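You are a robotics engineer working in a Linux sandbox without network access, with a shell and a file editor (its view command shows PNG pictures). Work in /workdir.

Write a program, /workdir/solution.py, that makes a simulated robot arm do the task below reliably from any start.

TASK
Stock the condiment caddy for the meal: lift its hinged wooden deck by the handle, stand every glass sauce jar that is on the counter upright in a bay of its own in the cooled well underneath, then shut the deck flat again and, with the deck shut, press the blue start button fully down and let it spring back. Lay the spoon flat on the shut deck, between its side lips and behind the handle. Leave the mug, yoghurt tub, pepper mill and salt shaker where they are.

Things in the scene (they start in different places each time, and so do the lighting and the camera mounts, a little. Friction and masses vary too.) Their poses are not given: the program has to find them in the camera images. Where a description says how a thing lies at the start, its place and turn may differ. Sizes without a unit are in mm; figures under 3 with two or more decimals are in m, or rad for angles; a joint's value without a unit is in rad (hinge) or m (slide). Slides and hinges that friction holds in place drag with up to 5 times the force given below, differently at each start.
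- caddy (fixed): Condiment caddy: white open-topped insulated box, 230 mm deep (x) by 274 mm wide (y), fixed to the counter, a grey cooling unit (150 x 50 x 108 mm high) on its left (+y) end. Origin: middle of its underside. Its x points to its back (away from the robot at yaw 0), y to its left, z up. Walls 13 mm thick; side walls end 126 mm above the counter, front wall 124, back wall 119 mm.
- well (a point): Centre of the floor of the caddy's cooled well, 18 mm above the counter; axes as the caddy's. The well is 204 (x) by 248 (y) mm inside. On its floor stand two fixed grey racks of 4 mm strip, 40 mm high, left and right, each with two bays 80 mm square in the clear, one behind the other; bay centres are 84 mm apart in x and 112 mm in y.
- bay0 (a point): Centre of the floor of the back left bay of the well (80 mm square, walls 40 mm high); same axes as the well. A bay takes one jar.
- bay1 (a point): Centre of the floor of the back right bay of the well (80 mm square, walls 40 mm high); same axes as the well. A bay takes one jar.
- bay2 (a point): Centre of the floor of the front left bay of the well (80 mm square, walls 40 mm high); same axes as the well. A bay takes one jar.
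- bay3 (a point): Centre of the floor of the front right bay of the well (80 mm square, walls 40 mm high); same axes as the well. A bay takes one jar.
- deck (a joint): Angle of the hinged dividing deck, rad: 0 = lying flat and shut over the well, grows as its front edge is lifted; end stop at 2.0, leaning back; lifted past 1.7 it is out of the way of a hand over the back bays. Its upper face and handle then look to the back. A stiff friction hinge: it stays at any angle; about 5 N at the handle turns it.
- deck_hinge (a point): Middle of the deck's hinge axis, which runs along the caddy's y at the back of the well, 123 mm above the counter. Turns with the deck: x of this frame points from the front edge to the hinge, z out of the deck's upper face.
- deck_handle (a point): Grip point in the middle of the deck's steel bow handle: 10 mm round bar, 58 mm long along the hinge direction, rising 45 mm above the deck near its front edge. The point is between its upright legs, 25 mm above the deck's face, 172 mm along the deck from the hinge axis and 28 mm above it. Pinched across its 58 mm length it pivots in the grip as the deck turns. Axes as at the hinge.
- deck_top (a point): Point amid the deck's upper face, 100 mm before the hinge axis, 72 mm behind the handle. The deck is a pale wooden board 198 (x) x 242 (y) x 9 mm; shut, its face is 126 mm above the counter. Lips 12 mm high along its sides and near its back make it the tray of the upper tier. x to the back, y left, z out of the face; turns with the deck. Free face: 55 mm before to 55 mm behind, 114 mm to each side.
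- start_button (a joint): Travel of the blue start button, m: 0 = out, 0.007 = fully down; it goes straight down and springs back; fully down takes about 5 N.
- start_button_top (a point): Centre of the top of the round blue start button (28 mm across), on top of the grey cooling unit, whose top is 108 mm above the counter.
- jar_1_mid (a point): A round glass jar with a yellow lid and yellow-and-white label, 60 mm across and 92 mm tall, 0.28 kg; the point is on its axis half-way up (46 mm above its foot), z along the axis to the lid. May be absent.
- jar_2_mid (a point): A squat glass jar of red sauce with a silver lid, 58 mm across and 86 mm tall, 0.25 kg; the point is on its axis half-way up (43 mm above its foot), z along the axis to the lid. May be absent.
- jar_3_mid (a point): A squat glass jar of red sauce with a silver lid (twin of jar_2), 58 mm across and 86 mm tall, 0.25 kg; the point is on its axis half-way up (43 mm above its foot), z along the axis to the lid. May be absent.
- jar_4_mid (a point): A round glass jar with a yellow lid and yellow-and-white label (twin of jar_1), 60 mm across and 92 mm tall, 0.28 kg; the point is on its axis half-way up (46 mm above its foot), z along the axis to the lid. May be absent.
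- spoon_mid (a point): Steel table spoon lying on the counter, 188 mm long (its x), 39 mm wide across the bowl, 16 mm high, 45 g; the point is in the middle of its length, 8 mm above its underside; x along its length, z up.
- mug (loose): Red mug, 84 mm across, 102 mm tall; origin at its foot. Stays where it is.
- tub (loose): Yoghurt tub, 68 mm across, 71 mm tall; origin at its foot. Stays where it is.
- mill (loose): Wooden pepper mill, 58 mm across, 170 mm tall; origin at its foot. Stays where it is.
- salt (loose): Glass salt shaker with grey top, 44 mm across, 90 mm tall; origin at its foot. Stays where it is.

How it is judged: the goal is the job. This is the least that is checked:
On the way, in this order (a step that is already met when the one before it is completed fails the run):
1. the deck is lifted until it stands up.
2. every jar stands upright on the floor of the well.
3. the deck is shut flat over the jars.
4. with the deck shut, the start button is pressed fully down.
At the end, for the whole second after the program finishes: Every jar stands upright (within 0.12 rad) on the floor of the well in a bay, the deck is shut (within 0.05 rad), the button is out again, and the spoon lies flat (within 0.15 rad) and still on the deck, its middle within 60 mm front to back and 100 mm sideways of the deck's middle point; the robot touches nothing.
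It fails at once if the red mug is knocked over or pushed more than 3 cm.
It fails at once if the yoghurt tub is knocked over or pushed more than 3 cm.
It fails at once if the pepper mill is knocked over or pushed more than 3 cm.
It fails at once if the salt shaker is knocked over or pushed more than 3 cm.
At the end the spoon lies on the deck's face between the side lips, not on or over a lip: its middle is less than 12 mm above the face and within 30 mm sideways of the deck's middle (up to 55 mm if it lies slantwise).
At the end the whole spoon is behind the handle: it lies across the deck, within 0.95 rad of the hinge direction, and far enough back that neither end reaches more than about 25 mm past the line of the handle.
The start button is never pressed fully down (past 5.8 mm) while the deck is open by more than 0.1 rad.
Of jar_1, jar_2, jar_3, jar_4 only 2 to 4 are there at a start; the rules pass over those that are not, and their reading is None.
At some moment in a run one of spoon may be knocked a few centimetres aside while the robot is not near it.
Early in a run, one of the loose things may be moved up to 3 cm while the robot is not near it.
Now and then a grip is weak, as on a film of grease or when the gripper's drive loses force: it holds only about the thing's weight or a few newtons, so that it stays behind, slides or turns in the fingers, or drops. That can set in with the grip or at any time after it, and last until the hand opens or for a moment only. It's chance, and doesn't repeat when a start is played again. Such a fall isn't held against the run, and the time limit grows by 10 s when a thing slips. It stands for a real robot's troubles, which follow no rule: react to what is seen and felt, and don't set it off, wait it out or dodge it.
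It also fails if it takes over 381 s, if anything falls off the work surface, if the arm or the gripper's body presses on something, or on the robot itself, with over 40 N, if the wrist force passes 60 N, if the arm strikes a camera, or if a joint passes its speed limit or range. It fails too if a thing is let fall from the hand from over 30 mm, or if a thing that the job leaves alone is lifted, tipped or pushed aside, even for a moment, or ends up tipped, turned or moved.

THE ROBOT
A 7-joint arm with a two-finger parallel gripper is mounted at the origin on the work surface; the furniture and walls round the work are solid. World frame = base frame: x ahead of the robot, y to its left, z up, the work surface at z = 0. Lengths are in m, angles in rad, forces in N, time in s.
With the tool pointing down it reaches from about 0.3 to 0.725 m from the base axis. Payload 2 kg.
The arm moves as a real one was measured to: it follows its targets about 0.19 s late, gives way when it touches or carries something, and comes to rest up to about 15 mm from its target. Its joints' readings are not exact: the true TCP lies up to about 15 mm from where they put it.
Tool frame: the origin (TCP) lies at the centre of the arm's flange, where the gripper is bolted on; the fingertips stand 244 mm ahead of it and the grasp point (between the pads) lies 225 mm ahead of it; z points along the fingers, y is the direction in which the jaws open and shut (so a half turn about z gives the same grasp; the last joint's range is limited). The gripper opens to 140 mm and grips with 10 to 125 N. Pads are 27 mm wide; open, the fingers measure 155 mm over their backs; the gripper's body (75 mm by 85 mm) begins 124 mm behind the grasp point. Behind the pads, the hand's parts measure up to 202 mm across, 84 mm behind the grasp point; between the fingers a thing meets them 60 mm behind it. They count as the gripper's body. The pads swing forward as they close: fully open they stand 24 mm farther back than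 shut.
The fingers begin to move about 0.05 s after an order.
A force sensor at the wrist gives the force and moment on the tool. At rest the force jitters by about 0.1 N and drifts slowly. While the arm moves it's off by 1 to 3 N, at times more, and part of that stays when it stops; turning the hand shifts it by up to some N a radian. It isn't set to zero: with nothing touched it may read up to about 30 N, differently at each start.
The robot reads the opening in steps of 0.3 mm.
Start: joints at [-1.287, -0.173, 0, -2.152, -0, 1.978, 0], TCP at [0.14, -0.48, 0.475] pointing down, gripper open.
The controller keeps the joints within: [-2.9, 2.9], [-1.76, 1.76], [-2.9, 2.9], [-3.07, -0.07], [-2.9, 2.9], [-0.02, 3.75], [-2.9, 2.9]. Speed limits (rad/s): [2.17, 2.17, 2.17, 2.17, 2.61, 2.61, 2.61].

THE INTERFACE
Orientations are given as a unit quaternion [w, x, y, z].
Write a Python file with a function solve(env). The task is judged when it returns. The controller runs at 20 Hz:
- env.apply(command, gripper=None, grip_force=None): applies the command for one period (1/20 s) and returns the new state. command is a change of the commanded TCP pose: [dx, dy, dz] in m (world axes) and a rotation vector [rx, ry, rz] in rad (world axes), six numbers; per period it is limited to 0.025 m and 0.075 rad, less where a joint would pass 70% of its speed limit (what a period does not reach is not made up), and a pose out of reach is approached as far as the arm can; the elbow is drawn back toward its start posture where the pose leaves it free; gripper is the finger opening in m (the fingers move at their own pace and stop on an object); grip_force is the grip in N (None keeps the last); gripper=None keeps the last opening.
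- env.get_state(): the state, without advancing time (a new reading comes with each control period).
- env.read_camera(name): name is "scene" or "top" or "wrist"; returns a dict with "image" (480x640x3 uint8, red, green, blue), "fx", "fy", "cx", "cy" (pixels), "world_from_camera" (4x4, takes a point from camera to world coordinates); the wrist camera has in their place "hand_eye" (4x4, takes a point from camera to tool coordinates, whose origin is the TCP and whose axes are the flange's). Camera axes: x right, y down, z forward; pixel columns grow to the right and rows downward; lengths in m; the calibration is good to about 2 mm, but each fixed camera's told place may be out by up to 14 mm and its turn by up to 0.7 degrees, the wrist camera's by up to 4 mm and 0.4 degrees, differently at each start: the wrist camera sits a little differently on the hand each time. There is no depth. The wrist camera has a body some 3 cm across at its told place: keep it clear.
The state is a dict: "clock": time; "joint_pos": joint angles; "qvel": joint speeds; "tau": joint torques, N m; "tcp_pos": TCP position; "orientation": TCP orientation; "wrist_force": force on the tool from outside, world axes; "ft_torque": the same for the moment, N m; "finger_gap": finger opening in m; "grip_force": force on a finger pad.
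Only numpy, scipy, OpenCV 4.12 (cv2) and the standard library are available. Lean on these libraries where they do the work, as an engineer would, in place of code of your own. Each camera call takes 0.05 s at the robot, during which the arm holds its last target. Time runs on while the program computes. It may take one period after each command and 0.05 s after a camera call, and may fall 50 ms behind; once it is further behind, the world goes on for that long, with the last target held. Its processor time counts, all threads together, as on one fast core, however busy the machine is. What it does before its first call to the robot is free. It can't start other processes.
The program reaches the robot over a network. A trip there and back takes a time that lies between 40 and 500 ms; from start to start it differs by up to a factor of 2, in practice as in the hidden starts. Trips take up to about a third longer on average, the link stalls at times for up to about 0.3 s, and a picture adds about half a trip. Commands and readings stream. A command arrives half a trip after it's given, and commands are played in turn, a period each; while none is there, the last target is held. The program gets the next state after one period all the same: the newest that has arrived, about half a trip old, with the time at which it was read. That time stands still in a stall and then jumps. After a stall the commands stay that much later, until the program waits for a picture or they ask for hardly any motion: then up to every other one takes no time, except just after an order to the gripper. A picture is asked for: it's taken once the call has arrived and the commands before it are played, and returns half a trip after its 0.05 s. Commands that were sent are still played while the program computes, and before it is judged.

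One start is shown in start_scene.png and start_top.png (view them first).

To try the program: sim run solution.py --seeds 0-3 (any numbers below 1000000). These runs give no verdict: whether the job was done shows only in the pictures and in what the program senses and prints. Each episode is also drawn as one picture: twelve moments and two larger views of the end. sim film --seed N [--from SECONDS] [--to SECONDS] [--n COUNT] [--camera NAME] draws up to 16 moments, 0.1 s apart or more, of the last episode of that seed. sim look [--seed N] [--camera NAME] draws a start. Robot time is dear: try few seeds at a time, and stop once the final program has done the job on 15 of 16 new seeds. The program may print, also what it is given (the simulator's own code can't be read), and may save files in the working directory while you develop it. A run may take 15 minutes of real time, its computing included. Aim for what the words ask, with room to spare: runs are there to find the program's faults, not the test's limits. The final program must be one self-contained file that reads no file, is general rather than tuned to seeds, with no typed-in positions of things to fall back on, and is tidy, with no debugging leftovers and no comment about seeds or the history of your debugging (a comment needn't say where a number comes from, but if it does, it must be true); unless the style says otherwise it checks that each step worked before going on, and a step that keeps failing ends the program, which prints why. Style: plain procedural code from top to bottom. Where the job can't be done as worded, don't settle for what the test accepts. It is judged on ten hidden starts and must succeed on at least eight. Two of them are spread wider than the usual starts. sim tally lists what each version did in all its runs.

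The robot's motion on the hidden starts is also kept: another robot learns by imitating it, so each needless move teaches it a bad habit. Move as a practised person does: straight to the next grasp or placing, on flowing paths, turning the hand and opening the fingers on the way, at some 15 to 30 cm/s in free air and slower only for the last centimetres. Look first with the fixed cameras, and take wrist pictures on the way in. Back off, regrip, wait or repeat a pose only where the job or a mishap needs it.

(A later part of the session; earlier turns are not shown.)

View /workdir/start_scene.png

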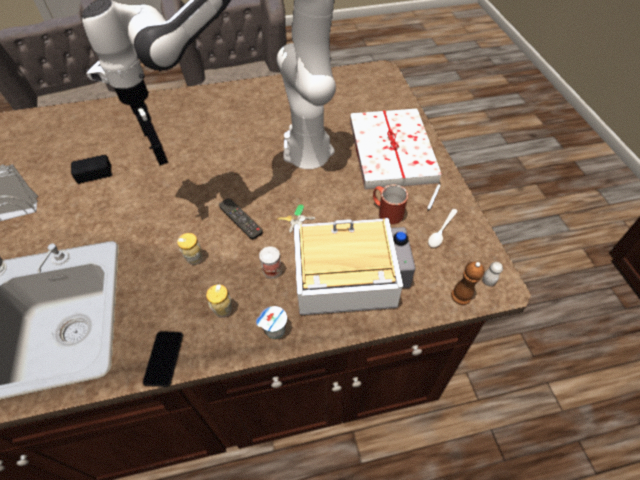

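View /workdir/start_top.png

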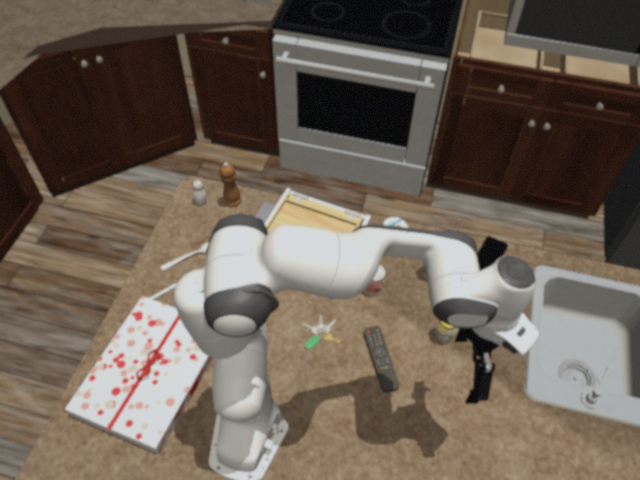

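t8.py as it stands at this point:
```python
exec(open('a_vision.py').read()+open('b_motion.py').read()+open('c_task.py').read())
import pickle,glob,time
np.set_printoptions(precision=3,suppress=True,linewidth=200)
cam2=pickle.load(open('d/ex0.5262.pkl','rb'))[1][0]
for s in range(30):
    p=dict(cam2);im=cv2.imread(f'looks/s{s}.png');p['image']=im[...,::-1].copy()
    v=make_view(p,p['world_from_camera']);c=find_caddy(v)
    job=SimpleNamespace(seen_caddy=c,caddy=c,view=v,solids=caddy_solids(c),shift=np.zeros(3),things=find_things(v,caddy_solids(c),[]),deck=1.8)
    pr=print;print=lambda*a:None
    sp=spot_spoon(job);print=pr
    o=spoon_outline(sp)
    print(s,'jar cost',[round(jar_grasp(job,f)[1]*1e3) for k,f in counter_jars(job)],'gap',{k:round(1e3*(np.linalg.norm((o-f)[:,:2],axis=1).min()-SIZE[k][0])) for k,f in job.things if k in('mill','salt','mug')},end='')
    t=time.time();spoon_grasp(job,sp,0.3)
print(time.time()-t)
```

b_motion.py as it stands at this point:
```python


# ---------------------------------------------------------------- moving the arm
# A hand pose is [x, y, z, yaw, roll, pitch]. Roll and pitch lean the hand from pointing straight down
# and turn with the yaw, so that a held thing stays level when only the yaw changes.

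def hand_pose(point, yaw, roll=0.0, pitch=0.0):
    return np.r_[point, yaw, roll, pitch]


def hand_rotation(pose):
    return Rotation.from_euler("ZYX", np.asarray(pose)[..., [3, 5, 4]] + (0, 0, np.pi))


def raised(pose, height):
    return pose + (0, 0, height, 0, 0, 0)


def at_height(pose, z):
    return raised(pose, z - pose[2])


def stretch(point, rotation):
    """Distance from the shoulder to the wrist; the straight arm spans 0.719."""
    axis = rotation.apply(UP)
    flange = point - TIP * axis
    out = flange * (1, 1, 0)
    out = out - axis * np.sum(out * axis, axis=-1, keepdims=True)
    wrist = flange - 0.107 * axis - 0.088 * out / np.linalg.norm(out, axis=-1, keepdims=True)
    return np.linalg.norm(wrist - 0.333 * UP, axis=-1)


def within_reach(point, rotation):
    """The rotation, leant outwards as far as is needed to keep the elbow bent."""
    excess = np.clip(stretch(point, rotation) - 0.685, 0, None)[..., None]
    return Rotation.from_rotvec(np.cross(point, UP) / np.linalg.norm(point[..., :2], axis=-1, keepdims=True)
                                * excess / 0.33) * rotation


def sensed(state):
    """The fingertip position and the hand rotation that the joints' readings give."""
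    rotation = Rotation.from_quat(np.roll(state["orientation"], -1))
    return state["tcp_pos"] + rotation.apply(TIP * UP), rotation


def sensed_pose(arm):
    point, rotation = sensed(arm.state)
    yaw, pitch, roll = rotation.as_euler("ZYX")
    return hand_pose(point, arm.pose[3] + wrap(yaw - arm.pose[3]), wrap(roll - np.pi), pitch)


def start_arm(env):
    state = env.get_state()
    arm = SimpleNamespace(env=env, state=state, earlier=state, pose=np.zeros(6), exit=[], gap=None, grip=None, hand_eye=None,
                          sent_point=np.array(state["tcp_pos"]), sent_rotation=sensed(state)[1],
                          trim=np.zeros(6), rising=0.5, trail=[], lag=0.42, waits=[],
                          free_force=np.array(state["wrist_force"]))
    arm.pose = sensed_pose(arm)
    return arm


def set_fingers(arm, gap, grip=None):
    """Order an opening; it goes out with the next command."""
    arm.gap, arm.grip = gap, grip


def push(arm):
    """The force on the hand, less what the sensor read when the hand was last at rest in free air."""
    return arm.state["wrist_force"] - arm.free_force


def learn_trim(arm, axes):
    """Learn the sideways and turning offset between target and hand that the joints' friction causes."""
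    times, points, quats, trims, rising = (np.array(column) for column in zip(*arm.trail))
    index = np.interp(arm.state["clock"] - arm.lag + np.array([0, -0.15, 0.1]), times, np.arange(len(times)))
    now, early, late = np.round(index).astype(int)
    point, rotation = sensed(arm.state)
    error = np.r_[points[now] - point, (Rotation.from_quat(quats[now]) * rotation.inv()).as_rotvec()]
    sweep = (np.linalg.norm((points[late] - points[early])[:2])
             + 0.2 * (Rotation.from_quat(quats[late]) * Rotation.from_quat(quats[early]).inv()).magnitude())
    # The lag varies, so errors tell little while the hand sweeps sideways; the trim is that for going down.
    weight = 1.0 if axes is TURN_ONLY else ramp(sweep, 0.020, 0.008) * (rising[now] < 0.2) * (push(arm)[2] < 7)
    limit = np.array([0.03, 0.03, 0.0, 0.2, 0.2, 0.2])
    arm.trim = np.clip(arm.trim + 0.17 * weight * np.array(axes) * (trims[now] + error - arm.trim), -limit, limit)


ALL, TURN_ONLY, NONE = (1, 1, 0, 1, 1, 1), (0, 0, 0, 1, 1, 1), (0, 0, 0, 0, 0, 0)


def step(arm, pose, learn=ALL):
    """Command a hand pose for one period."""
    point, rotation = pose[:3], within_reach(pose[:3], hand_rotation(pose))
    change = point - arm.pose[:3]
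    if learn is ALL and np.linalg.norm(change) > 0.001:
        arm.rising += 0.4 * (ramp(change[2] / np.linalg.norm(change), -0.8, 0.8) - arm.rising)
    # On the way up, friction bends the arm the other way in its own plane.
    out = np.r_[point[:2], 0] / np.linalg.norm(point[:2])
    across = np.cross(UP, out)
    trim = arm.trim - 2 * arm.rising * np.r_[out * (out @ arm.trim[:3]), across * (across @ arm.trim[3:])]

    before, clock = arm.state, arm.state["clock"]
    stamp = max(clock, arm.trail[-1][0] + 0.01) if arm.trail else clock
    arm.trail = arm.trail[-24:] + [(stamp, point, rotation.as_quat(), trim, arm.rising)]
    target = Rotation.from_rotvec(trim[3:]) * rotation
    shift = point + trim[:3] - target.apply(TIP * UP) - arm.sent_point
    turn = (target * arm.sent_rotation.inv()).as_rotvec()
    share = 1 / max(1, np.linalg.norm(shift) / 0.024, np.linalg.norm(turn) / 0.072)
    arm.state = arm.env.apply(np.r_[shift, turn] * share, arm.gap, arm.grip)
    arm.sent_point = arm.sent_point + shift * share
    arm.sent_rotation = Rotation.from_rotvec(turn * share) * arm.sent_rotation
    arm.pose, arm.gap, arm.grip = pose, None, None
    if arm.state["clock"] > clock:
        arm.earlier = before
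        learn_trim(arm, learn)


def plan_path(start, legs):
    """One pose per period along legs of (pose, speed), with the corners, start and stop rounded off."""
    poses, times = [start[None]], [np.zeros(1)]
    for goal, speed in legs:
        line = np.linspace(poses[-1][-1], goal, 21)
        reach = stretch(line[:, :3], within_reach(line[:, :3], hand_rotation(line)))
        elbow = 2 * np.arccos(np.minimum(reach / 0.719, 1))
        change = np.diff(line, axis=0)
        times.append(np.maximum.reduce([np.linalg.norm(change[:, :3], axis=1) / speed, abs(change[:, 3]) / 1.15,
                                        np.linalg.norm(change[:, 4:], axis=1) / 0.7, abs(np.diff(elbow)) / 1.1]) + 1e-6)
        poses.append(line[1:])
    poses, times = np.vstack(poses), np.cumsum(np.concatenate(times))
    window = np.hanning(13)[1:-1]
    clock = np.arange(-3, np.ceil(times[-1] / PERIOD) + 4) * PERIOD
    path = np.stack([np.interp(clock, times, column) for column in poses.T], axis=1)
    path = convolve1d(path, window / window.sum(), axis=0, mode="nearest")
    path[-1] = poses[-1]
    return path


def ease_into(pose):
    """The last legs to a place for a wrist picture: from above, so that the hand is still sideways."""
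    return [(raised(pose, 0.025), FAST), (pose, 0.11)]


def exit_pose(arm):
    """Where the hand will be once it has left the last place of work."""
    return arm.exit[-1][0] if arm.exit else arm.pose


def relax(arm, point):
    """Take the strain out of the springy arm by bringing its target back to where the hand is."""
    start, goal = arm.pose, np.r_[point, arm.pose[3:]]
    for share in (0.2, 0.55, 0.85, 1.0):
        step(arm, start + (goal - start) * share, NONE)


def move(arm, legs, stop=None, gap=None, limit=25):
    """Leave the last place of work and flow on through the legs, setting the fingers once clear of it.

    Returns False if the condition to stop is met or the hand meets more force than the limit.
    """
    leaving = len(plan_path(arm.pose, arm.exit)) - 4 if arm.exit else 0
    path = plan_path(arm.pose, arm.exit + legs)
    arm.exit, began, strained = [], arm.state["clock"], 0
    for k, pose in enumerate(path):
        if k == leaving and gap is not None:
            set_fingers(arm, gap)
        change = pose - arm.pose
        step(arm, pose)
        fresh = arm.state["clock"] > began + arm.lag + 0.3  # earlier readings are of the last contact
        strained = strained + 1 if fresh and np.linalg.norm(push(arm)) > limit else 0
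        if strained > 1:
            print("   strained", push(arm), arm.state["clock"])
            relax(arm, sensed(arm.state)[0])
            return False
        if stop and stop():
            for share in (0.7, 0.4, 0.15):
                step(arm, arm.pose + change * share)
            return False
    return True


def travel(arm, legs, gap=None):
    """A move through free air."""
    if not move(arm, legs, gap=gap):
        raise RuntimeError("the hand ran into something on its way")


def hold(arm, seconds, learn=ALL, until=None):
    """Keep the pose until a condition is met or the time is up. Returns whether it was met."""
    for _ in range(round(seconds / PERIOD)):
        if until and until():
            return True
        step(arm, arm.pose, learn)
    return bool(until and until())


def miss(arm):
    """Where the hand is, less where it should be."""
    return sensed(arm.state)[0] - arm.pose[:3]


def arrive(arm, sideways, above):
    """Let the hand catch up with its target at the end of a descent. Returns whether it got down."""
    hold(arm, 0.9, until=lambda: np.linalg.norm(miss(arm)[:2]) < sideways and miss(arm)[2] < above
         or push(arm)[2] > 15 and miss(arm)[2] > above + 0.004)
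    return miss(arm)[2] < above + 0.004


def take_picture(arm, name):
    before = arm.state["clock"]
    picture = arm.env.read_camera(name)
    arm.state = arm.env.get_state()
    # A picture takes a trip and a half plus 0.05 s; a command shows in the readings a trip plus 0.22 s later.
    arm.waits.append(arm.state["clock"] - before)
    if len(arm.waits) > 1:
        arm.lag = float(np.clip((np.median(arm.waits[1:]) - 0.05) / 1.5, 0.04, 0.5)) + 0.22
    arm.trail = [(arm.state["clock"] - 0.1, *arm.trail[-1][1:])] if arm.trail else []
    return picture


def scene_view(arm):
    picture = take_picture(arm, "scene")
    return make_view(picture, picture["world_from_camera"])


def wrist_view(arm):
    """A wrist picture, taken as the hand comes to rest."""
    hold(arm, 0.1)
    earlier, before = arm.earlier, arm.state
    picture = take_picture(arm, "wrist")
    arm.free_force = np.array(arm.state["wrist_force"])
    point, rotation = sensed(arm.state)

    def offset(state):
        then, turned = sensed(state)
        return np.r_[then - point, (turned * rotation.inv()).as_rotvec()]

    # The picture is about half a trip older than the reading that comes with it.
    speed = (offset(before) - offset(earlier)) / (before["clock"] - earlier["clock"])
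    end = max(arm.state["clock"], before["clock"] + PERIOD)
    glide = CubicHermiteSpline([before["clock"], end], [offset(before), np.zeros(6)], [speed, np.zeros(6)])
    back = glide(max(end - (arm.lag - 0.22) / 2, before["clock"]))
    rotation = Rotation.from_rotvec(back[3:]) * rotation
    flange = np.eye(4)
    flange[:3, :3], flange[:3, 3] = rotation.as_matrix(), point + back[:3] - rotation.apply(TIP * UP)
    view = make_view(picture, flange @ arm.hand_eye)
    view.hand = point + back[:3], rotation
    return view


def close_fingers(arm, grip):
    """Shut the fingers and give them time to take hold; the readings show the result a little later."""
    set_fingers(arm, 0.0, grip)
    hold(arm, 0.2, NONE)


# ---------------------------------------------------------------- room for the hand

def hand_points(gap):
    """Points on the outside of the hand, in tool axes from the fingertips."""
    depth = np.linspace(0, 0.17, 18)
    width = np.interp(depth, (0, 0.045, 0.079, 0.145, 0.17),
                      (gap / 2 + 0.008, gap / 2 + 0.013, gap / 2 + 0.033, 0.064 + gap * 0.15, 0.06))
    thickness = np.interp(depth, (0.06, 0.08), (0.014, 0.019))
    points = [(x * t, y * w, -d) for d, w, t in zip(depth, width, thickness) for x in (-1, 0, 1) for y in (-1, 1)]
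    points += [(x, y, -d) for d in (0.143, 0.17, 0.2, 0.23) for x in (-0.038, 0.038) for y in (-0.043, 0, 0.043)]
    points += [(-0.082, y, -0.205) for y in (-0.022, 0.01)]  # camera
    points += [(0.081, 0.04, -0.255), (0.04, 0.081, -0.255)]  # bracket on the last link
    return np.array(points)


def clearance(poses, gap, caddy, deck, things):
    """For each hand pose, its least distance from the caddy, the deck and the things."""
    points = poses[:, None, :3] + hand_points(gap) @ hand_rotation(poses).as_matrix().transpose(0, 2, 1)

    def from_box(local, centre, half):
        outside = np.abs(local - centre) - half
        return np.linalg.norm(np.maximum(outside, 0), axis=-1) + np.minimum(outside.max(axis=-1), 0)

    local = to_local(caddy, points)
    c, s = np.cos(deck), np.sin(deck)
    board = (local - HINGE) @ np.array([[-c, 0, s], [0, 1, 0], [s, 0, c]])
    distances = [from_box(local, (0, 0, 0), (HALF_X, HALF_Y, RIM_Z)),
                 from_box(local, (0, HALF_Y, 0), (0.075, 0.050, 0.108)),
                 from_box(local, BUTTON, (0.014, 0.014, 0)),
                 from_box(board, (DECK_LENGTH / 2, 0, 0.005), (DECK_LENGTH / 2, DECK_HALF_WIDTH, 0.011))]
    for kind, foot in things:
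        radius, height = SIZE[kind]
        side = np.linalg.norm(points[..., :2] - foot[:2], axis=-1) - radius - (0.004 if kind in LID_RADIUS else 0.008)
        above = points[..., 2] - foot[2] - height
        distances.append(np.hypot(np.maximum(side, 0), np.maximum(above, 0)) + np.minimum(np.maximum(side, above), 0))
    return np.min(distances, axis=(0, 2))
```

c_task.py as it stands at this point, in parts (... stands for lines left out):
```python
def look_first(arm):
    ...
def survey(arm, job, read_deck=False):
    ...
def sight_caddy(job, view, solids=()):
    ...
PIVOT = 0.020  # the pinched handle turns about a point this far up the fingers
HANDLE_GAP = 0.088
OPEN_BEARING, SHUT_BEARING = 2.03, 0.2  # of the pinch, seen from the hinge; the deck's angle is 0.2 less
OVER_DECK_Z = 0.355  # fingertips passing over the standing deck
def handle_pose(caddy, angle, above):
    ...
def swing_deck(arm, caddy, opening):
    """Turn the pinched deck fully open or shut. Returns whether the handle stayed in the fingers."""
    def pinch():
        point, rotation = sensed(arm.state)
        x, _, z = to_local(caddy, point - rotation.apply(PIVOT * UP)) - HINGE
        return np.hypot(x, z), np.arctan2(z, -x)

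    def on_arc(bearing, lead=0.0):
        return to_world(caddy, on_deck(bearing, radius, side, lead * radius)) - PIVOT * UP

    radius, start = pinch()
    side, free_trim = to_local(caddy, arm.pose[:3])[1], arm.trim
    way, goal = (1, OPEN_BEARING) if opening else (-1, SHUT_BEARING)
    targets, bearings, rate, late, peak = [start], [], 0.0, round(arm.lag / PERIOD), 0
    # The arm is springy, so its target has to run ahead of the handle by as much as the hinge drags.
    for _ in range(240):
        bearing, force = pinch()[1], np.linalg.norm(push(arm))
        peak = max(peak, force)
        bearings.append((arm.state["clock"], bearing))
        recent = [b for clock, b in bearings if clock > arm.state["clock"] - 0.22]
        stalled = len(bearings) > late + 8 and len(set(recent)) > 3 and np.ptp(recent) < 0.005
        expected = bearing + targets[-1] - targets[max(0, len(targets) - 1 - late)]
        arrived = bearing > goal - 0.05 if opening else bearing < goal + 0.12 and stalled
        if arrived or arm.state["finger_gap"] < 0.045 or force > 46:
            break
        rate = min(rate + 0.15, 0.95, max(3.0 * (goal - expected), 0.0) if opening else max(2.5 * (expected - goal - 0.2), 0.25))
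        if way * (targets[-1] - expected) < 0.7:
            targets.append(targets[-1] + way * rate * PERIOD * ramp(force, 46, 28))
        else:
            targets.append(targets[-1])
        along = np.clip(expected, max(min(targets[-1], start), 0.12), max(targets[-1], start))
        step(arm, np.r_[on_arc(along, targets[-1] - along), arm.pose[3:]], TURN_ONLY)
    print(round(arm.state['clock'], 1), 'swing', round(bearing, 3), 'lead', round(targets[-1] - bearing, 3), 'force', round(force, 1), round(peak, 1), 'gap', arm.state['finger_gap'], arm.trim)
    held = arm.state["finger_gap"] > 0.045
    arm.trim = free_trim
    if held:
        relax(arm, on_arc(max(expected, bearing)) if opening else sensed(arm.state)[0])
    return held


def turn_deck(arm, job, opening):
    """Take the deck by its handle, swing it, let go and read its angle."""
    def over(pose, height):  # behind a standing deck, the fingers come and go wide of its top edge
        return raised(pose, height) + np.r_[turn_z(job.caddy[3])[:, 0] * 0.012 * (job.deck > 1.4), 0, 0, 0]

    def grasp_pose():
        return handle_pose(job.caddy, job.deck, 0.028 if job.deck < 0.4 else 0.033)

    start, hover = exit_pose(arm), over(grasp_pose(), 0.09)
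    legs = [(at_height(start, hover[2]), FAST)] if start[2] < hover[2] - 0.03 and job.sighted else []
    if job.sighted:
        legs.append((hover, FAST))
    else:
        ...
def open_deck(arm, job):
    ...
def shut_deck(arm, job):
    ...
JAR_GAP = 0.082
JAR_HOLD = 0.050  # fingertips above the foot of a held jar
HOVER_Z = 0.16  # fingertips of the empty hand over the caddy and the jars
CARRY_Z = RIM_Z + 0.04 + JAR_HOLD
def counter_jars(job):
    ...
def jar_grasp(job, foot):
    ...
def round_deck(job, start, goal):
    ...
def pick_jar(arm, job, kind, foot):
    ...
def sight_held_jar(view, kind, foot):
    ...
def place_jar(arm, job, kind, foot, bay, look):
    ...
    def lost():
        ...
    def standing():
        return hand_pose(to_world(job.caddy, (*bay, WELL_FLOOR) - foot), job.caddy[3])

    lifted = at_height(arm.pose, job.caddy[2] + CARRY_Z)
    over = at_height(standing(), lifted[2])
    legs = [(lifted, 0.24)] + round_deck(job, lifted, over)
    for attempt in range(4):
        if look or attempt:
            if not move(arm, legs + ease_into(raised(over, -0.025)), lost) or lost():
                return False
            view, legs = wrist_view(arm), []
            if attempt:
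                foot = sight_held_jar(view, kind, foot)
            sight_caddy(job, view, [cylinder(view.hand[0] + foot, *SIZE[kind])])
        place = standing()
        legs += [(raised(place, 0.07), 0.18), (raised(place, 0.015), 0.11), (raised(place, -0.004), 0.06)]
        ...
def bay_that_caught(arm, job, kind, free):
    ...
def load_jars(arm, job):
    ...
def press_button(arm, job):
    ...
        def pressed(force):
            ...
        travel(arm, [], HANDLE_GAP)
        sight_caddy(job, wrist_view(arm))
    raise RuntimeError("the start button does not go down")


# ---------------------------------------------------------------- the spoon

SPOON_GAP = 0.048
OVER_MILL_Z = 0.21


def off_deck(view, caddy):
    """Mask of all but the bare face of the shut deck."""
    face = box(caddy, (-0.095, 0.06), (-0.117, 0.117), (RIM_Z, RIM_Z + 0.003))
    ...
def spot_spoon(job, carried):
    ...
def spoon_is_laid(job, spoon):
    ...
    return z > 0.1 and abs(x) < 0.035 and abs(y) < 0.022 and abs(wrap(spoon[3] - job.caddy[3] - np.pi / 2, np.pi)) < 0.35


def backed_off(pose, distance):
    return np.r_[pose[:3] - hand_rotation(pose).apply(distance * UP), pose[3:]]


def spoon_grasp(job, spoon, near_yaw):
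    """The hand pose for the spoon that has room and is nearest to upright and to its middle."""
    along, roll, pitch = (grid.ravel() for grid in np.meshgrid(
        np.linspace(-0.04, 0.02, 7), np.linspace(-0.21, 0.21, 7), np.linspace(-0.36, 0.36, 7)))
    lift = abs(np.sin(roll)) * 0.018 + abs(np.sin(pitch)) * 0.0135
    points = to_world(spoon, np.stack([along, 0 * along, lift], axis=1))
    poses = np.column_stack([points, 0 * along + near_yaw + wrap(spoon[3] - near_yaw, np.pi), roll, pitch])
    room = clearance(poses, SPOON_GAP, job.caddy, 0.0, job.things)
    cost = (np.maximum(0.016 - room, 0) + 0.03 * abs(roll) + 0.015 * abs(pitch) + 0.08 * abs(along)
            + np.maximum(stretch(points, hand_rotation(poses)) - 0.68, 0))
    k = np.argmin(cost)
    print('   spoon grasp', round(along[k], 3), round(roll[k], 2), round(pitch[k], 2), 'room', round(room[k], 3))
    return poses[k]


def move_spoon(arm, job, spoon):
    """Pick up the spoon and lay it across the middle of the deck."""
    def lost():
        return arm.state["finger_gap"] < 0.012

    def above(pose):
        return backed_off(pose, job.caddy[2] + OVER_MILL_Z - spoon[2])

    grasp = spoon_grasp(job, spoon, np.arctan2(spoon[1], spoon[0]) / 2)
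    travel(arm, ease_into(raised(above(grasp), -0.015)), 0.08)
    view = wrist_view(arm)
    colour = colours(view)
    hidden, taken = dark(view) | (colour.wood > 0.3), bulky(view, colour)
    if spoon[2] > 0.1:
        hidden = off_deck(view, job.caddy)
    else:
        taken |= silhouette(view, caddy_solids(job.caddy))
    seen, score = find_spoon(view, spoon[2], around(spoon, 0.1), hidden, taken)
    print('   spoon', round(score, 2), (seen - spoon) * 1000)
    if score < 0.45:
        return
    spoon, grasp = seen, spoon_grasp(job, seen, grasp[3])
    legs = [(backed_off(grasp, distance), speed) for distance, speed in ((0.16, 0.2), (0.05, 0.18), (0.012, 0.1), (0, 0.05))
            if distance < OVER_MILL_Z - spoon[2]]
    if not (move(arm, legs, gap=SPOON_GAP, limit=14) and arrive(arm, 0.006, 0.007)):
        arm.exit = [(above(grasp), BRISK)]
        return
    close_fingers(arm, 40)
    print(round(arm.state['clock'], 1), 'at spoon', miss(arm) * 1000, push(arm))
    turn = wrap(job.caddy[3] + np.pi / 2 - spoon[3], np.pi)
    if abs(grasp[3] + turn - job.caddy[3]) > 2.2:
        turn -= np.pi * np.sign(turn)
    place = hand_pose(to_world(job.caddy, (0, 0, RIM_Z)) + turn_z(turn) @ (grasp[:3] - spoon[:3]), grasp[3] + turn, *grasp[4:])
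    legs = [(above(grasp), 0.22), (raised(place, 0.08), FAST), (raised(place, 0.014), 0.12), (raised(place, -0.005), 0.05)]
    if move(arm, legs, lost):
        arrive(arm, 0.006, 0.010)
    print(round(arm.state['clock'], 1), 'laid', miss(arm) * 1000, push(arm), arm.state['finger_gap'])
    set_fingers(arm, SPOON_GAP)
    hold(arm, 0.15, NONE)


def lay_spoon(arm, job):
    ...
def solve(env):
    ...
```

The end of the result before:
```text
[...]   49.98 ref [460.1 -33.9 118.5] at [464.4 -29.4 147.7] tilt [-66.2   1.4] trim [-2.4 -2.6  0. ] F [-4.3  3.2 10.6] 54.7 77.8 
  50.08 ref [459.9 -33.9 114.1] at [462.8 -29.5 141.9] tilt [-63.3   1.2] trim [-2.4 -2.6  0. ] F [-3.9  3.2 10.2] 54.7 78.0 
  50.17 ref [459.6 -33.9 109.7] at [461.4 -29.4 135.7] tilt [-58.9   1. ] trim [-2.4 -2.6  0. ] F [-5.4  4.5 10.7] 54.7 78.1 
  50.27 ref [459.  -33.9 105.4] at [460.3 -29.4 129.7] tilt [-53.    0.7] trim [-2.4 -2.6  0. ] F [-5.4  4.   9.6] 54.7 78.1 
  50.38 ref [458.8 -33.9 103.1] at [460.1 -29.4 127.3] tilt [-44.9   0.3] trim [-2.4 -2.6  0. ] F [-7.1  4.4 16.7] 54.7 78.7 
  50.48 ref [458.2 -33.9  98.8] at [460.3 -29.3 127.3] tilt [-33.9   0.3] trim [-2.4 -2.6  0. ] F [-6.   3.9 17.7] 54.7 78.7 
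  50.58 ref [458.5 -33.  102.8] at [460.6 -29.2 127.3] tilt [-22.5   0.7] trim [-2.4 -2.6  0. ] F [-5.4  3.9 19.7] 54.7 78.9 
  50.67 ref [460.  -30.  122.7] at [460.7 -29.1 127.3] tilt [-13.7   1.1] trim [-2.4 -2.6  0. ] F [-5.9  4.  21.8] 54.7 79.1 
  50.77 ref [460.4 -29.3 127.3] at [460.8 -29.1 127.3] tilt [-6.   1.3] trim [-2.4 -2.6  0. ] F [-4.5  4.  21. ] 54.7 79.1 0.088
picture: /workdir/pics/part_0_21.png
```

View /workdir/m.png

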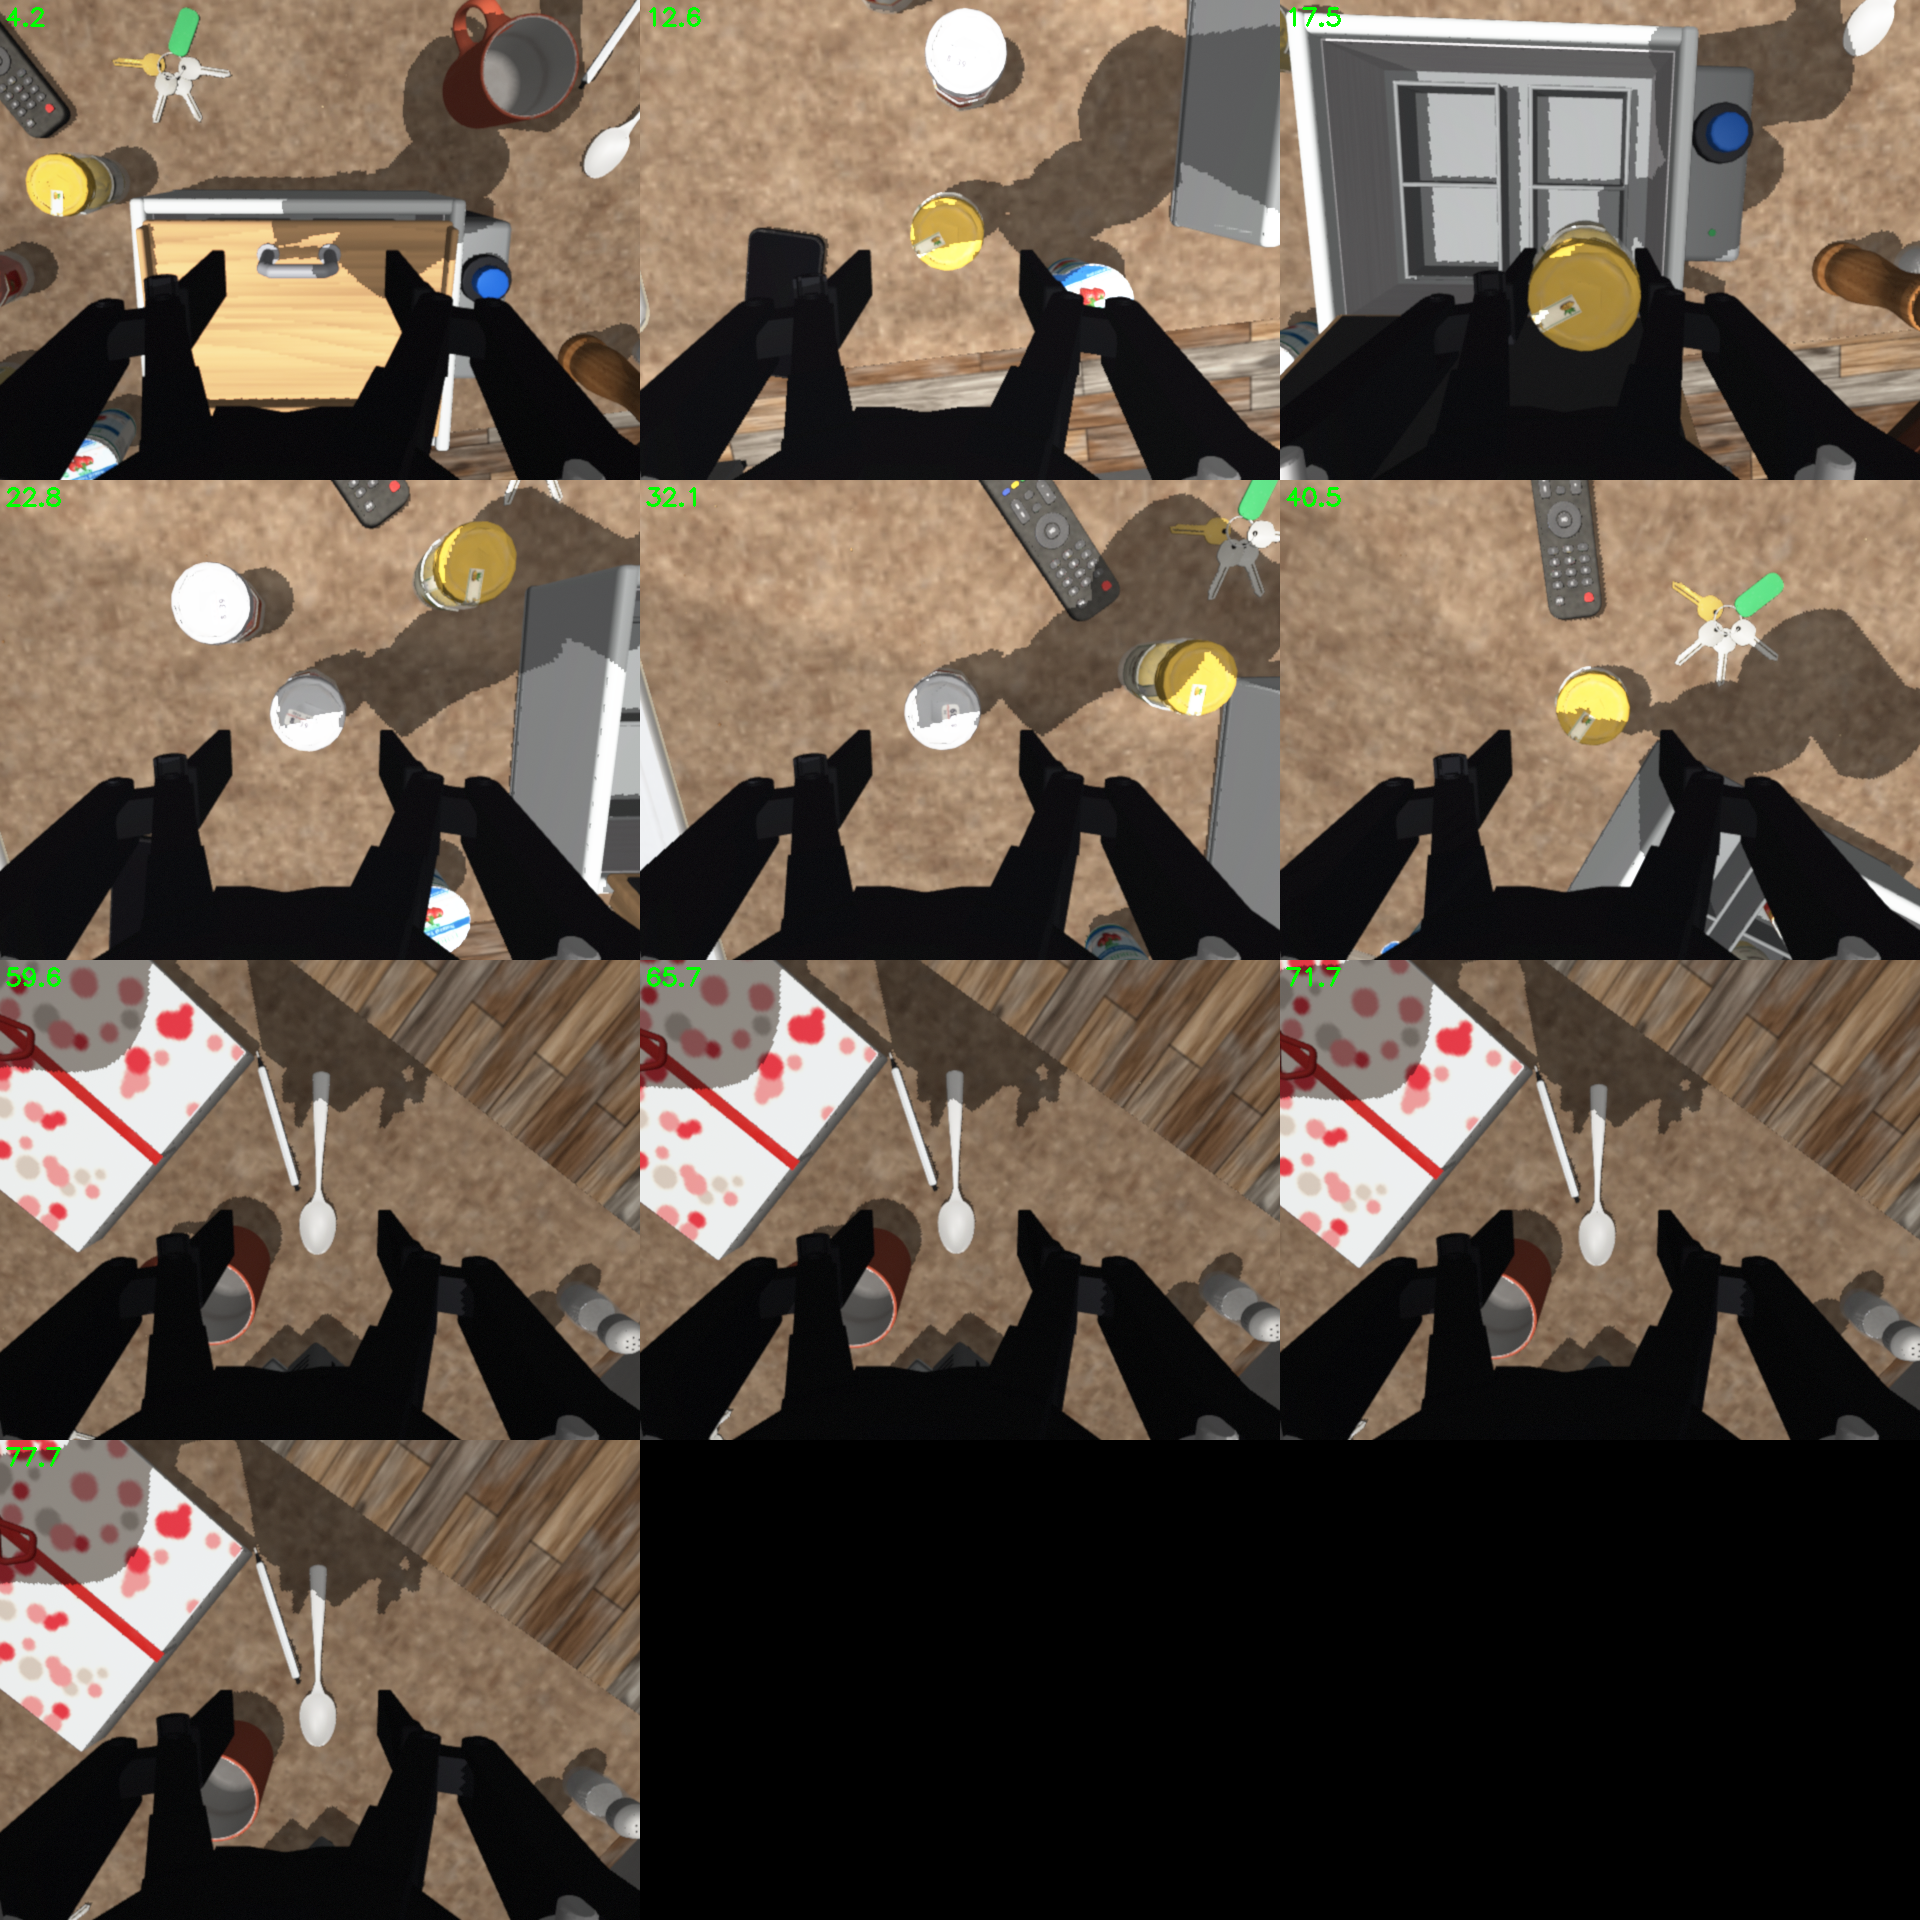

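```bash
cd /workdir; python3 lg.py d/r20963.06.pkl 46.2 48.6 2; python3 - <<'E'
s=open('b_motion.py').read()
s=s.replace("trail=[], lag=0.42, waits=[],","trail=[], lag=0.42, waits=[], stalled=0.0, backlog=0.0,")
s=s.replace('arm.state["clock"] - arm.lag + np.array','arm.state["clock"] - arm.lag - arm.backlog + np.array')
s=s.replace('''    if arm.state["clock"] > clock:
        arm.earlier = before
''','''    # After a stall of the link, commands are played that much later until the hand rests.
    arm.stalled = 0.0 if arm.state["clock"] > clock else arm.stalled + PERIOD
    arm.backlog = max(arm.stalled, arm.backlog - PERIOD / 2 * (not change.any()))
    if not arm.stalled:
        arm.earlier = before
''')
s=s.replace("    arm.waits.append(arm.state[\"clock\"] - before)\n","    arm.waits.append(arm.state[\"clock\"] - before - arm.backlog)\n    arm.stalled = arm.backlog = 0.0\n")
s=s.replace("began + arm.lag + 0.3","began + arm.lag + arm.backlog + 0.3")
s=s.replace("hold(arm, 0.9, until=lambda: np.linalg","hold(arm, 1.0, until=lambda: np.linalg")
open('b_motion.py','w').write(s)

s=open('c_task.py').read()
s=s.replace("targets, bearings, rate, late, peak = [start], [], 0.0, round(arm.lag / PERIOD), 0","targets, bearings, rate, peak = [start], [], 0.0, 0")
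s=s.replace('''        bearings.append((arm''','''        late = round((arm.lag + arm.backlog + arm.stalled) / PERIOD)
        bearings.append((arm''')
s=s.replace('''    def grasp_pose():
        return handle_pose(job.caddy, job.deck, 0.028 if job.deck < 0.4 else 0.033)
''','''    def grasp_pose():  # the pinch creeps outwards as the deck is lifted, so it starts deep
        return handle_pose(job.caddy, job.deck, np.interp(job.deck, (0, 0.2, 0.6, 1.7), (0.024, 0.018, 0.026, 0.033)))
''')
s=s.replace("(raised(place, -0.004), 0.06)]","(raised(place, -0.002), 0.055)]")
s=s.replace("SPOON_GAP = 0.048","SPOON_GAP = 0.046")
s=s.replace('''def spoon_grasp(job, spoon, near_yaw):
    """The hand pose for the spoon that has room and is nearest to upright and to its middle."""
    along, roll, pitch = (grid.ravel() for grid in np.meshgrid(
        np.linspace(-0.04, 0.02, 7),''','''def fingertip_room(view, spoon, points, yaw):
    """How far the open fingertips at each point are from any flat thing that lies beside the spoon."""
    cell, area = 0.002, around(spoon, 0.12)
    litter = (colours(view).grey > 0.5) & ~dark(view) & ~silhouette(view, [spoon_outline(spoon)], 3)
    clear = np.uint8(plan_view(view, litter, spoon[2] + 0.004, area, cell) < 0.5)
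    distance = cv2.distanceTransform(clear, cv2.DIST_L2, 3) * cell
    tips = [(x, side * (SPOON_GAP / 2 + y), 0) for x in (-0.0135, 0, 0.0135) for y in (0, 0.008) for side in (-1, 1)]
    cells = np.round(((points[:, None] + tips @ turn_z(yaw).T)[..., :2] - (area[0], area[2])) / cell).astype(int)
    return distance[cells[..., 0], cells[..., 1]].min(axis=1)


def spoon_grasp(job, spoon, near_yaw, view=None):
    """The hand pose for the spoon that has room and is nearest to upright and to its middle."""
    along, roll, pitch = (grid.ravel() for grid in np.meshgrid(
        np.linspace(-0.06, 0.03, 10),''')
s=s.replace('''    k = np.argmin(cost)
    print('   spoon grasp',''','''    if view is not None:
        cost += 1.5 * np.maximum(0.010 - fingertip_room(view, spoon, points, spoon[3]), 0)
    k = np.argmin(cost)
    print('   spoon grasp',''')
s=s.replace("spoon_grasp(job, seen, grasp[3])","spoon_grasp(job, seen, grasp[3], view)")
s=s.replace('''    if move(arm, legs, lost):
        arrive(arm, 0.006, 0.010)
''','''    if move(arm, legs, lost):
        arrive(arm, 0.006, 0.010)
    if not lost() and np.linalg.norm(sensed(arm.state)[0] - place[:3]) > 0.03:
        raise RuntimeError("the hand ran into something while it carried the spoon")
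''')
open('c_task.py','w').write(s)
E
cat a_vision.py b_motion.py c_task.py z_log.py > dev.py; sim run dev.py --seeds 20-21;  sim run dev.py --seeds 26-27
```

```text
  46.27 ref [730.5 -22.4 258.5] at [735.7 -20.5 284.1] tilt [109.8   4.4] trim [ 3.2 -2.7  0. ] F [ 1.8 -0.1 -0.4] 87.8 0.0 
  46.38 ref [730.  -22.4 253.9] at [736.4 -21.4 271.8] tilt [95.   4.2] trim [ 3.2 -2.8  0. ] F [1.8 1.  0. ] 87.8 0.0 
  46.48 ref [729.9 -22.4 251.5] at [737.  -22.  262.8] tilt [83.4  3.7] trim [ 3.1 -2.8  0. ] F [-0.4 -0.   0.2] 87.8 0.0 
  46.58 ref [729.9 -22.4 250.6] at [737.1 -22.3 255.6] tilt [72.6  2.9] trim [ 2.2 -2.8  0. ] F [ 0.9  0.4 -0.1] 87.8 0.0 
  46.67 ref [729.9 -22.4 250.6] at [737.3 -22.5 250.3] tilt [64.7  2.1] trim [ 0.5 -2.8  0. ] F [ 1.5 -1.2 -0.2] 87.8 0.0 
  46.77 ref [729.9 -22.4 250.6] at [737.5 -22.6 247.1] tilt [60.   1.2] trim [-0.9 -2.7  0. ] F [1.1 0.1 0.7] 87.8 0.0 
  46.88 ref [729.9 -22.4 250.6] at [736.7 -22.7 245.9] tilt [54.5  0.1] trim [-2.  -2.7  0. ] F [ 0.9 -1.   0.1] 87.8 0.0 
  46.92 ref [729.9 -22.4 250.6] at [736.  -22.8 245.8] tilt [51.5 -0.4] trim [-2.4 -2.6  0. ] F [ 0.8 -0.7  0.4] 87.8 0.0 0.0
  46.97 ref [729.9 -22.4 250.6] at [735.4 -22.8 246. ] tilt [49.2 -0.9] trim [-2.4 -2.6  0. ] F [1.1 0.3 0.1] 87.8 0.0 
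  47.08 ref [729.9 -22.4 250.6] at [734.  -22.9 246.8] tilt [44.9 -2.1] trim [-2.4 -2.6  0. ] F [ 0.9 -0.5  1. ] 87.8 0.0 
  47.17 ref [729.9 -22.4 249. ] at [733.2 -23.  247.4] tilt [42.7 -3.2] trim [-2.4 -2.6  0. ] F [ 0.8 -0.9  0.4] 65.7 0.7 
  47.27 ref [722.2 -22.7 253.8] at [733.  -19.2 248.7] tilt [41.8  1.4] trim [-2.4 -2.6  0. ] F [0.3 0.3 1.5] 54.7 65.8 
  47.38 ref [709.6 -23.3 260.7] at [732.9 -19.2 248.7] tilt [41.7  1.3] trim [-2.4 -2.6  0. ] F [0.2 0.7 2.5] 54.7 65.8 
  47.46 ref [694.5 -23.9 267.2] at [732.8 -19.2 248.7] tilt [41.   1.3] trim [-2.4 -2.6  0. ] F [2.6 1.  0.1] 54.7 65.7 
  47.57 ref [678.8 -24.6 272.3] at [732.6 -19.2 248.8] tilt [38.1  1.4] trim [-2.4 -2.6  0. ] F [ 6.9  1.  -3. ] 54.7 65.4 
  47.67 ref [662.7 -25.3 276.1] at [731.8 -19.3 249.3] tilt [36.2  1.1] trim [-2.4 -2.6  0. ] F [ 6.7  0.9 -4.5] 54.7 65.3 
  47.77 ref [646.5 -26.  279.2] at [728.4 -19.5 251.3] tilt [33.9  0.3] trim [-2.4 -2.6  0. ] F [ 9.7  1.6 -4.8] 54.7 65.6 
  47.88 ref [630.1 -26.7 281.2] at [719.5 -19.9 256.3] tilt [29.  -1.6] trim [-2.4 -2.6  0. ] F [ 8.4  2.9 -5.9] 54.7 65.5 
  47.97 ref [613.4 -27.4 280.9] at [707.6 -20.5 262.1] tilt [22.7 -4. ] trim [-2.4 -2.6  0. ] F [ 8.8  2.1 -4.9] 54.7 65.5 
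  48.08 ref [596.8 -28.1 278.1] at [691.2 -21.4 268.5] tilt [14.1 -6.9] trim [-2.4 -2.6  0. ] F [ 8.3  2.  -5.5] 54.7 65.5 
  48.17 ref [580.4 -28.8 274.2] at [676.3 -22.1 273. ] tilt [ 9.8 -9.4] trim [-2.4 -2.6  0. ] F [ 9.3  1.4 -5.1] 54.7 65.7 
  48.26 ref [564.5 -29.4 268.5] at [664.5 -22.7 275.6] tilt [  9.9 -11.5] trim [-2.4 -2.6  0. ] F [ 9.3  2.5 -2.9] 54.7 66.0 
  48.38 ref [549.2 -30.1 261.7] at [648.2 -23.5 277.8] tilt [ 13.9 -14.2] trim [-2.4 -2.6  0. ] F [ 9.8  3.2 -0.4] 54.7 66.5 
  48.47 ref [534.3 -30.7 253.7] at [634.8 -24.  278.5] tilt [ 17.5 -15.5] trim [-2.4 -2.6  0. ] F [9.9 2.9 2.1] 54.7 67.0 
  48.57 ref [520.4 -31.3 244. ] at [619.8 -24.6 278.2] tilt [ 20.8 -16. ] trim [-2.4 -2.6  0. ] F [8.1 3.5 3.9] 54.7 67.7 
seed 20: ran (67.28 s, 1.34 s of it while the program computed)
  peaks (forces smoothed over 0.04 s; joint_speed as a share of its limit): {'wrist_N': 23.12, 'joint_speed': 0.49}
  printed:
    /workdir/d/r21144.38.pkl
    start deck 0.26000000000000034
       caddy 0.79 [ 5.134 -4.868  1.874 10.7  ]
    5.2 handle True [-0.254  0.857  6.595]
    7.9 swing 1.981 lead 0.076 force 5.6 7.9 gap 0.05372 [ 0.001 -0.002  0.    -0.021  0.007 -0.011]
    8.5 survey deck 1.78 mill mug tub yellow yellow red red[moved 20] salt
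       felt 1.789007500079637
       lid yellow 0.86 1.0 [-8.711 -4.692 91.688]
    13.3 jar [-0.641  1.389  1.251]
       caddy 0.76 [ -0.93   -0.417  -2.046 -12.61 ]
    18.0 placed True [-0.643 -0.179  7.983] [-0.596 -0.033 -0.14 ]
    18.4 survey deck 1.78 mill mug tub yellow red red salt
       lid red 0.98 0.9 [-5.988 -5.345 85.572]
    23.5 jar [2.901 0.29  0.85 ]
    27.8 placed True [-2.223  1.889  7.899] [-0.628  0.316 -2.735]
    28.1 survey deck 1.78 mill mug[moved 9] tub yellow red salt[moved 11]
       lid red 0.96 0.83 [-9.159 -5.387 85.692]
    33.0 jar [ 0.236 -0.409  1.482]
    37.1 placed True [-1.102 -0.752  6.35 ] [ 0.747 -0.554 -2.224]
    37.6 survey deck 1.78 mill mug tub yellow salt
       lid yellow 0.84 0.94 [-10.216  -4.026  91.548]
    41.9 jar [-3.036  1.938  0.522]
    44.9 placed True [-0.015  3.154  6.111] [-0.959  0.598 -2.608]
    45.4 survey deck 1.78 mill mug tub salt[moved 13]
    48.6 handle True [ 0.959 -1.194  5.383]
    52.1 swing 0.178 lead -0.161 force 17.8 32.4 gap 0.054352 [ 0.005 -0.002  0.     0.007 -0.033  0.004]
    52.7 survey deck 0.0 mill mug tub salt
    55.6 button [ 2.37  -0.917 -2.772] 13.51352845811502
       spot spoon 0.7 [0.7] [-37.895 332.839   0.119] 1.45
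       spoon grasp 0.0 -0.0 0.0 room 0.062
       spoon 0.81 [  1.759   7.258   0.326 -34.295]
       spoon grasp 0.0 -0.0 0.0 room 0.07
    60.7 at spoon [ 0.334 -0.473  2.21 ] [ 0.637 -0.045  0.289]
    64.3 laid [-1.796  0.568  8.621] [ 0.632  0.604 -0.995] 0.027492
    65.7 survey deck 0.0 mill mug tub salt
       spot spoon 0.64 [0.34, 0.64] [  0.588  -1.403 126.125] 1.56
    Done.
    lag 0.40893333333333165
seed 21: ran (20.04 s, 0.53 s of it while the program computed)
  peaks (forces smoothed over 0.04 s; joint_speed as a share of its limit): {'wrist_N': 11.7, 'joint_speed': 0.35}
  printed:
    /workdir/d/r21144.41.pkl
    start deck 0.12000000000000025
       caddy 0.75 [12.049 -6.084  2.553  4.839]
    5.5 handle True [1.117 0.367 6.738]
    8.6 swing 1.981 lead 0.173 force 7.7 12.3 gap 0.054035999999999994 [ 0.002 -0.002  0.    -0.022 -0.034 -0.007]
    9.4 survey deck 1.79 mill mug tub yellow yellow red red salt
       felt 1.8114033370193634
       lid yellow 0.83 0.94 [-13.169  -4.835  91.675]
    14.2 jar [-5.134  2.756  1.164]
    No jar in the hand; looking again.
    16.1 survey deck 1.8 mill mug tub yellow yellow salt
       lid yellow 0.0 0.25 [ -98.397 -103.101   92.009]
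       lid yellow 0.0 0.31 [-9.541 -5.883 92.083]
       lid yellow 0.0 0.0 [-100. -100.   92.]
       lid yellow 0.0 0.25 [12.151 14.276 92.014]
    Stopped: a jar fell from the fingers and stands neither on the counter nor in a bay
    lag 0.4977666666666658
seed 20 drawn, picture: /workdir/pics/film_19_20.png
seed 21 drawn, picture: /workdir/pics/film_19_21.png
2 run
seed 26: ran (68.56 s, 1.37 s of it while the program computed)
  peaks (forces smoothed over 0.04 s; joint_speed as a share of its limit): {'wrist_N': 35.33, 'joint_speed': 0.49}
  printed:
    /workdir/d/r21241.13.pkl
    start deck 0.14000000000000026
       caddy 0.65 [  9.887 -17.793   2.424   0.499]
    5.4 handle True [0.367 1.16  6.593]
    8.4 swing 1.98 lead 0.13 force 7.3 11.5 gap 0.054352 [ 0.001 -0.002  0.    -0.02  -0.021 -0.012]
    9.1 survey deck 1.79 mill mug tub yellow yellow red red salt
       felt 1.7929557368792843
       lid yellow 0.85 1.0 [-18.273  -4.835  91.307]
    14.4 jar [-1.286  2.67   1.637]
       caddy 0.8 [ -1.268  -0.142  -2.375 -16.059]
    19.6 placed True [-0.283 -0.037  7.284] [ 0.577 -0.193  0.558]
    20.1 survey deck 1.79 mill mug tub yellow red red salt
       lid yellow 0.81 0.92 [-11.558  -6.406  91.578]
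    24.6 jar [ 0.677 -0.172  1.687]
    28.4 placed True [-3.324  2.69   5.977] [-0.837  1.338 -2.046]
    28.9 survey deck 1.79 mill mug tub red red salt
       lid red 0.98 0.79 [-10.75   -4.28   85.678]
    33.7 jar [-0.043 -0.112  1.469]
    37.3 placed True [-1.473  0.459  7.117] [-0.151  0.368 -2.117]
    37.8 survey deck 1.79 mill mug tub red salt
       lid red 0.94 0.85 [-14.343  -2.067  85.305]
    42.4 jar [-1.377  1.668  1.544]
    45.9 placed True [-0.581  1.987  6.024] [-0.949  0.521 -2.439]
    46.4 survey deck 1.79 mill mug tub salt
    49.8 handle True [ 1.674 -1.576  5.63 ]
    53.3 swing 0.188 lead -0.286 force 22.3 22.3 gap 0.054035999999999994 [ 0.004 -0.002  0.     0.012 -0.007 -0.002]
    54.1 survey deck 0.0 mill mug tub salt
    57.1 button [ 2.794 -2.807 -3.088] 12.385194215818553
       spot spoon 0.85 [0.85] [135.068 284.28    0.163] -1.1
       spoon grasp 0.03 -0.0 0.24 room 0.015
       spoon 0.78 [  6.604  -0.461   0.045 -27.155]
       spoon grasp 0.03 -0.0 0.24 room 0.017
    62.1 at spoon [-1.363  1.453  2.086] [-0.538 -0.5   -0.371]
    65.6 laid [-3.32   3.51   9.226] [-1.658 -0.019 -1.086] 0.032548
    66.9 survey deck 0.0 mill mug tub salt
       spot spoon 0.48 [0.2, 0.48] [  2.463   8.213 126.139] -1.54
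    Done.
    lag 0.4589333333333335
seed 27: ran (58.02 s, 1.18 s of it while the program computed)
  peaks (forces smoothed over 0.04 s; joint_speed as a share of its limit): {'wrist_N': 34.89, 'joint_speed': 0.47}
  printed:
    /workdir/d/r21241.14.pkl
    start deck 0.21000000000000033
       caddy 0.86 [ -5.062 -17.584   1.938   9.688]
    5.3 handle True [0.992 2.637 6.371]
    8.1 swing 1.996 lead 0.171 force 7.4 16.9 gap 0.054667999999999994 [ 0.001 -0.001  0.    -0.021 -0.038 -0.012]
    8.8 survey deck 1.81 mill mug tub yellow red red[moved 21] salt
       felt 1.831892451732005
       lid yellow 0.85 0.88 [-9.558 -5.574 91.376]
    13.6 jar [-3.322  2.111  0.417]
       caddy 0.83 [-1.181  1.43   0.158 -4.269]
    18.0 placed True [-1.162  2.956  7.106] [ 1.114 -0.559  0.021]
    18.5 survey deck 1.82 mill mug tub red red salt
       lid red 0.92 0.69 [-12.061  -7.351  85.683]
    23.2 jar [0.856 0.216 1.223]
    26.9 placed True [-0.832  1.038  7.953] [-0.268 -0.557 -2.955]
    27.3 survey deck 1.82 mill mug tub red salt
       lid red 0.87 0.6 [-12.078  -5.016  85.793]
    31.6 jar [0.457 0.258 0.86 ]
    35.3 placed True [-2.44   2.116  7.387] [-0.13  -0.011 -2.124]
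    35.8 survey deck 1.82 mill mug tub salt
    39.2 handle True [ 3.922 -1.165  4.994]
    42.7 swing 0.172 lead -0.279 force 24.0 35.3 gap 0.054352 [ 0.003 -0.002  0.     0.012  0.005  0.008]
    43.5 survey deck 0.0 mill mug tub salt
    46.4 button [ 2.387 -0.668 -3.911] 13.935933491290584
       spot spoon 0.57 [0.57] [-120.237  273.968    0.057] 1.38
       spoon grasp 0.03 -0.0 0.12 room 0.022
       spoon 0.85 [ 3.433  6.072  0.292 -6.406]
       spoon grasp 0.03 -0.0 0.0 room 0.018
    51.6 at spoon [-0.783 -0.58   1.601] [-0.205  0.43   0.036]
    55.0 laid [0.369 1.513 9.55 ] [-0.439  0.222 -0.299] 0.031599999999999996
    56.5 survey deck 0.0 mill mug tub salt
       spot spoon 0.52 [0.13, 0.52] [  2.308   0.658 126.042] 1.55
    Done.
    lag 0.44219999999999965
seed 26 drawn, picture: /workdir/pics/film_21_26.png
seed 27 drawn, picture: /workdir/pics/film_21_27.png
2 run
```

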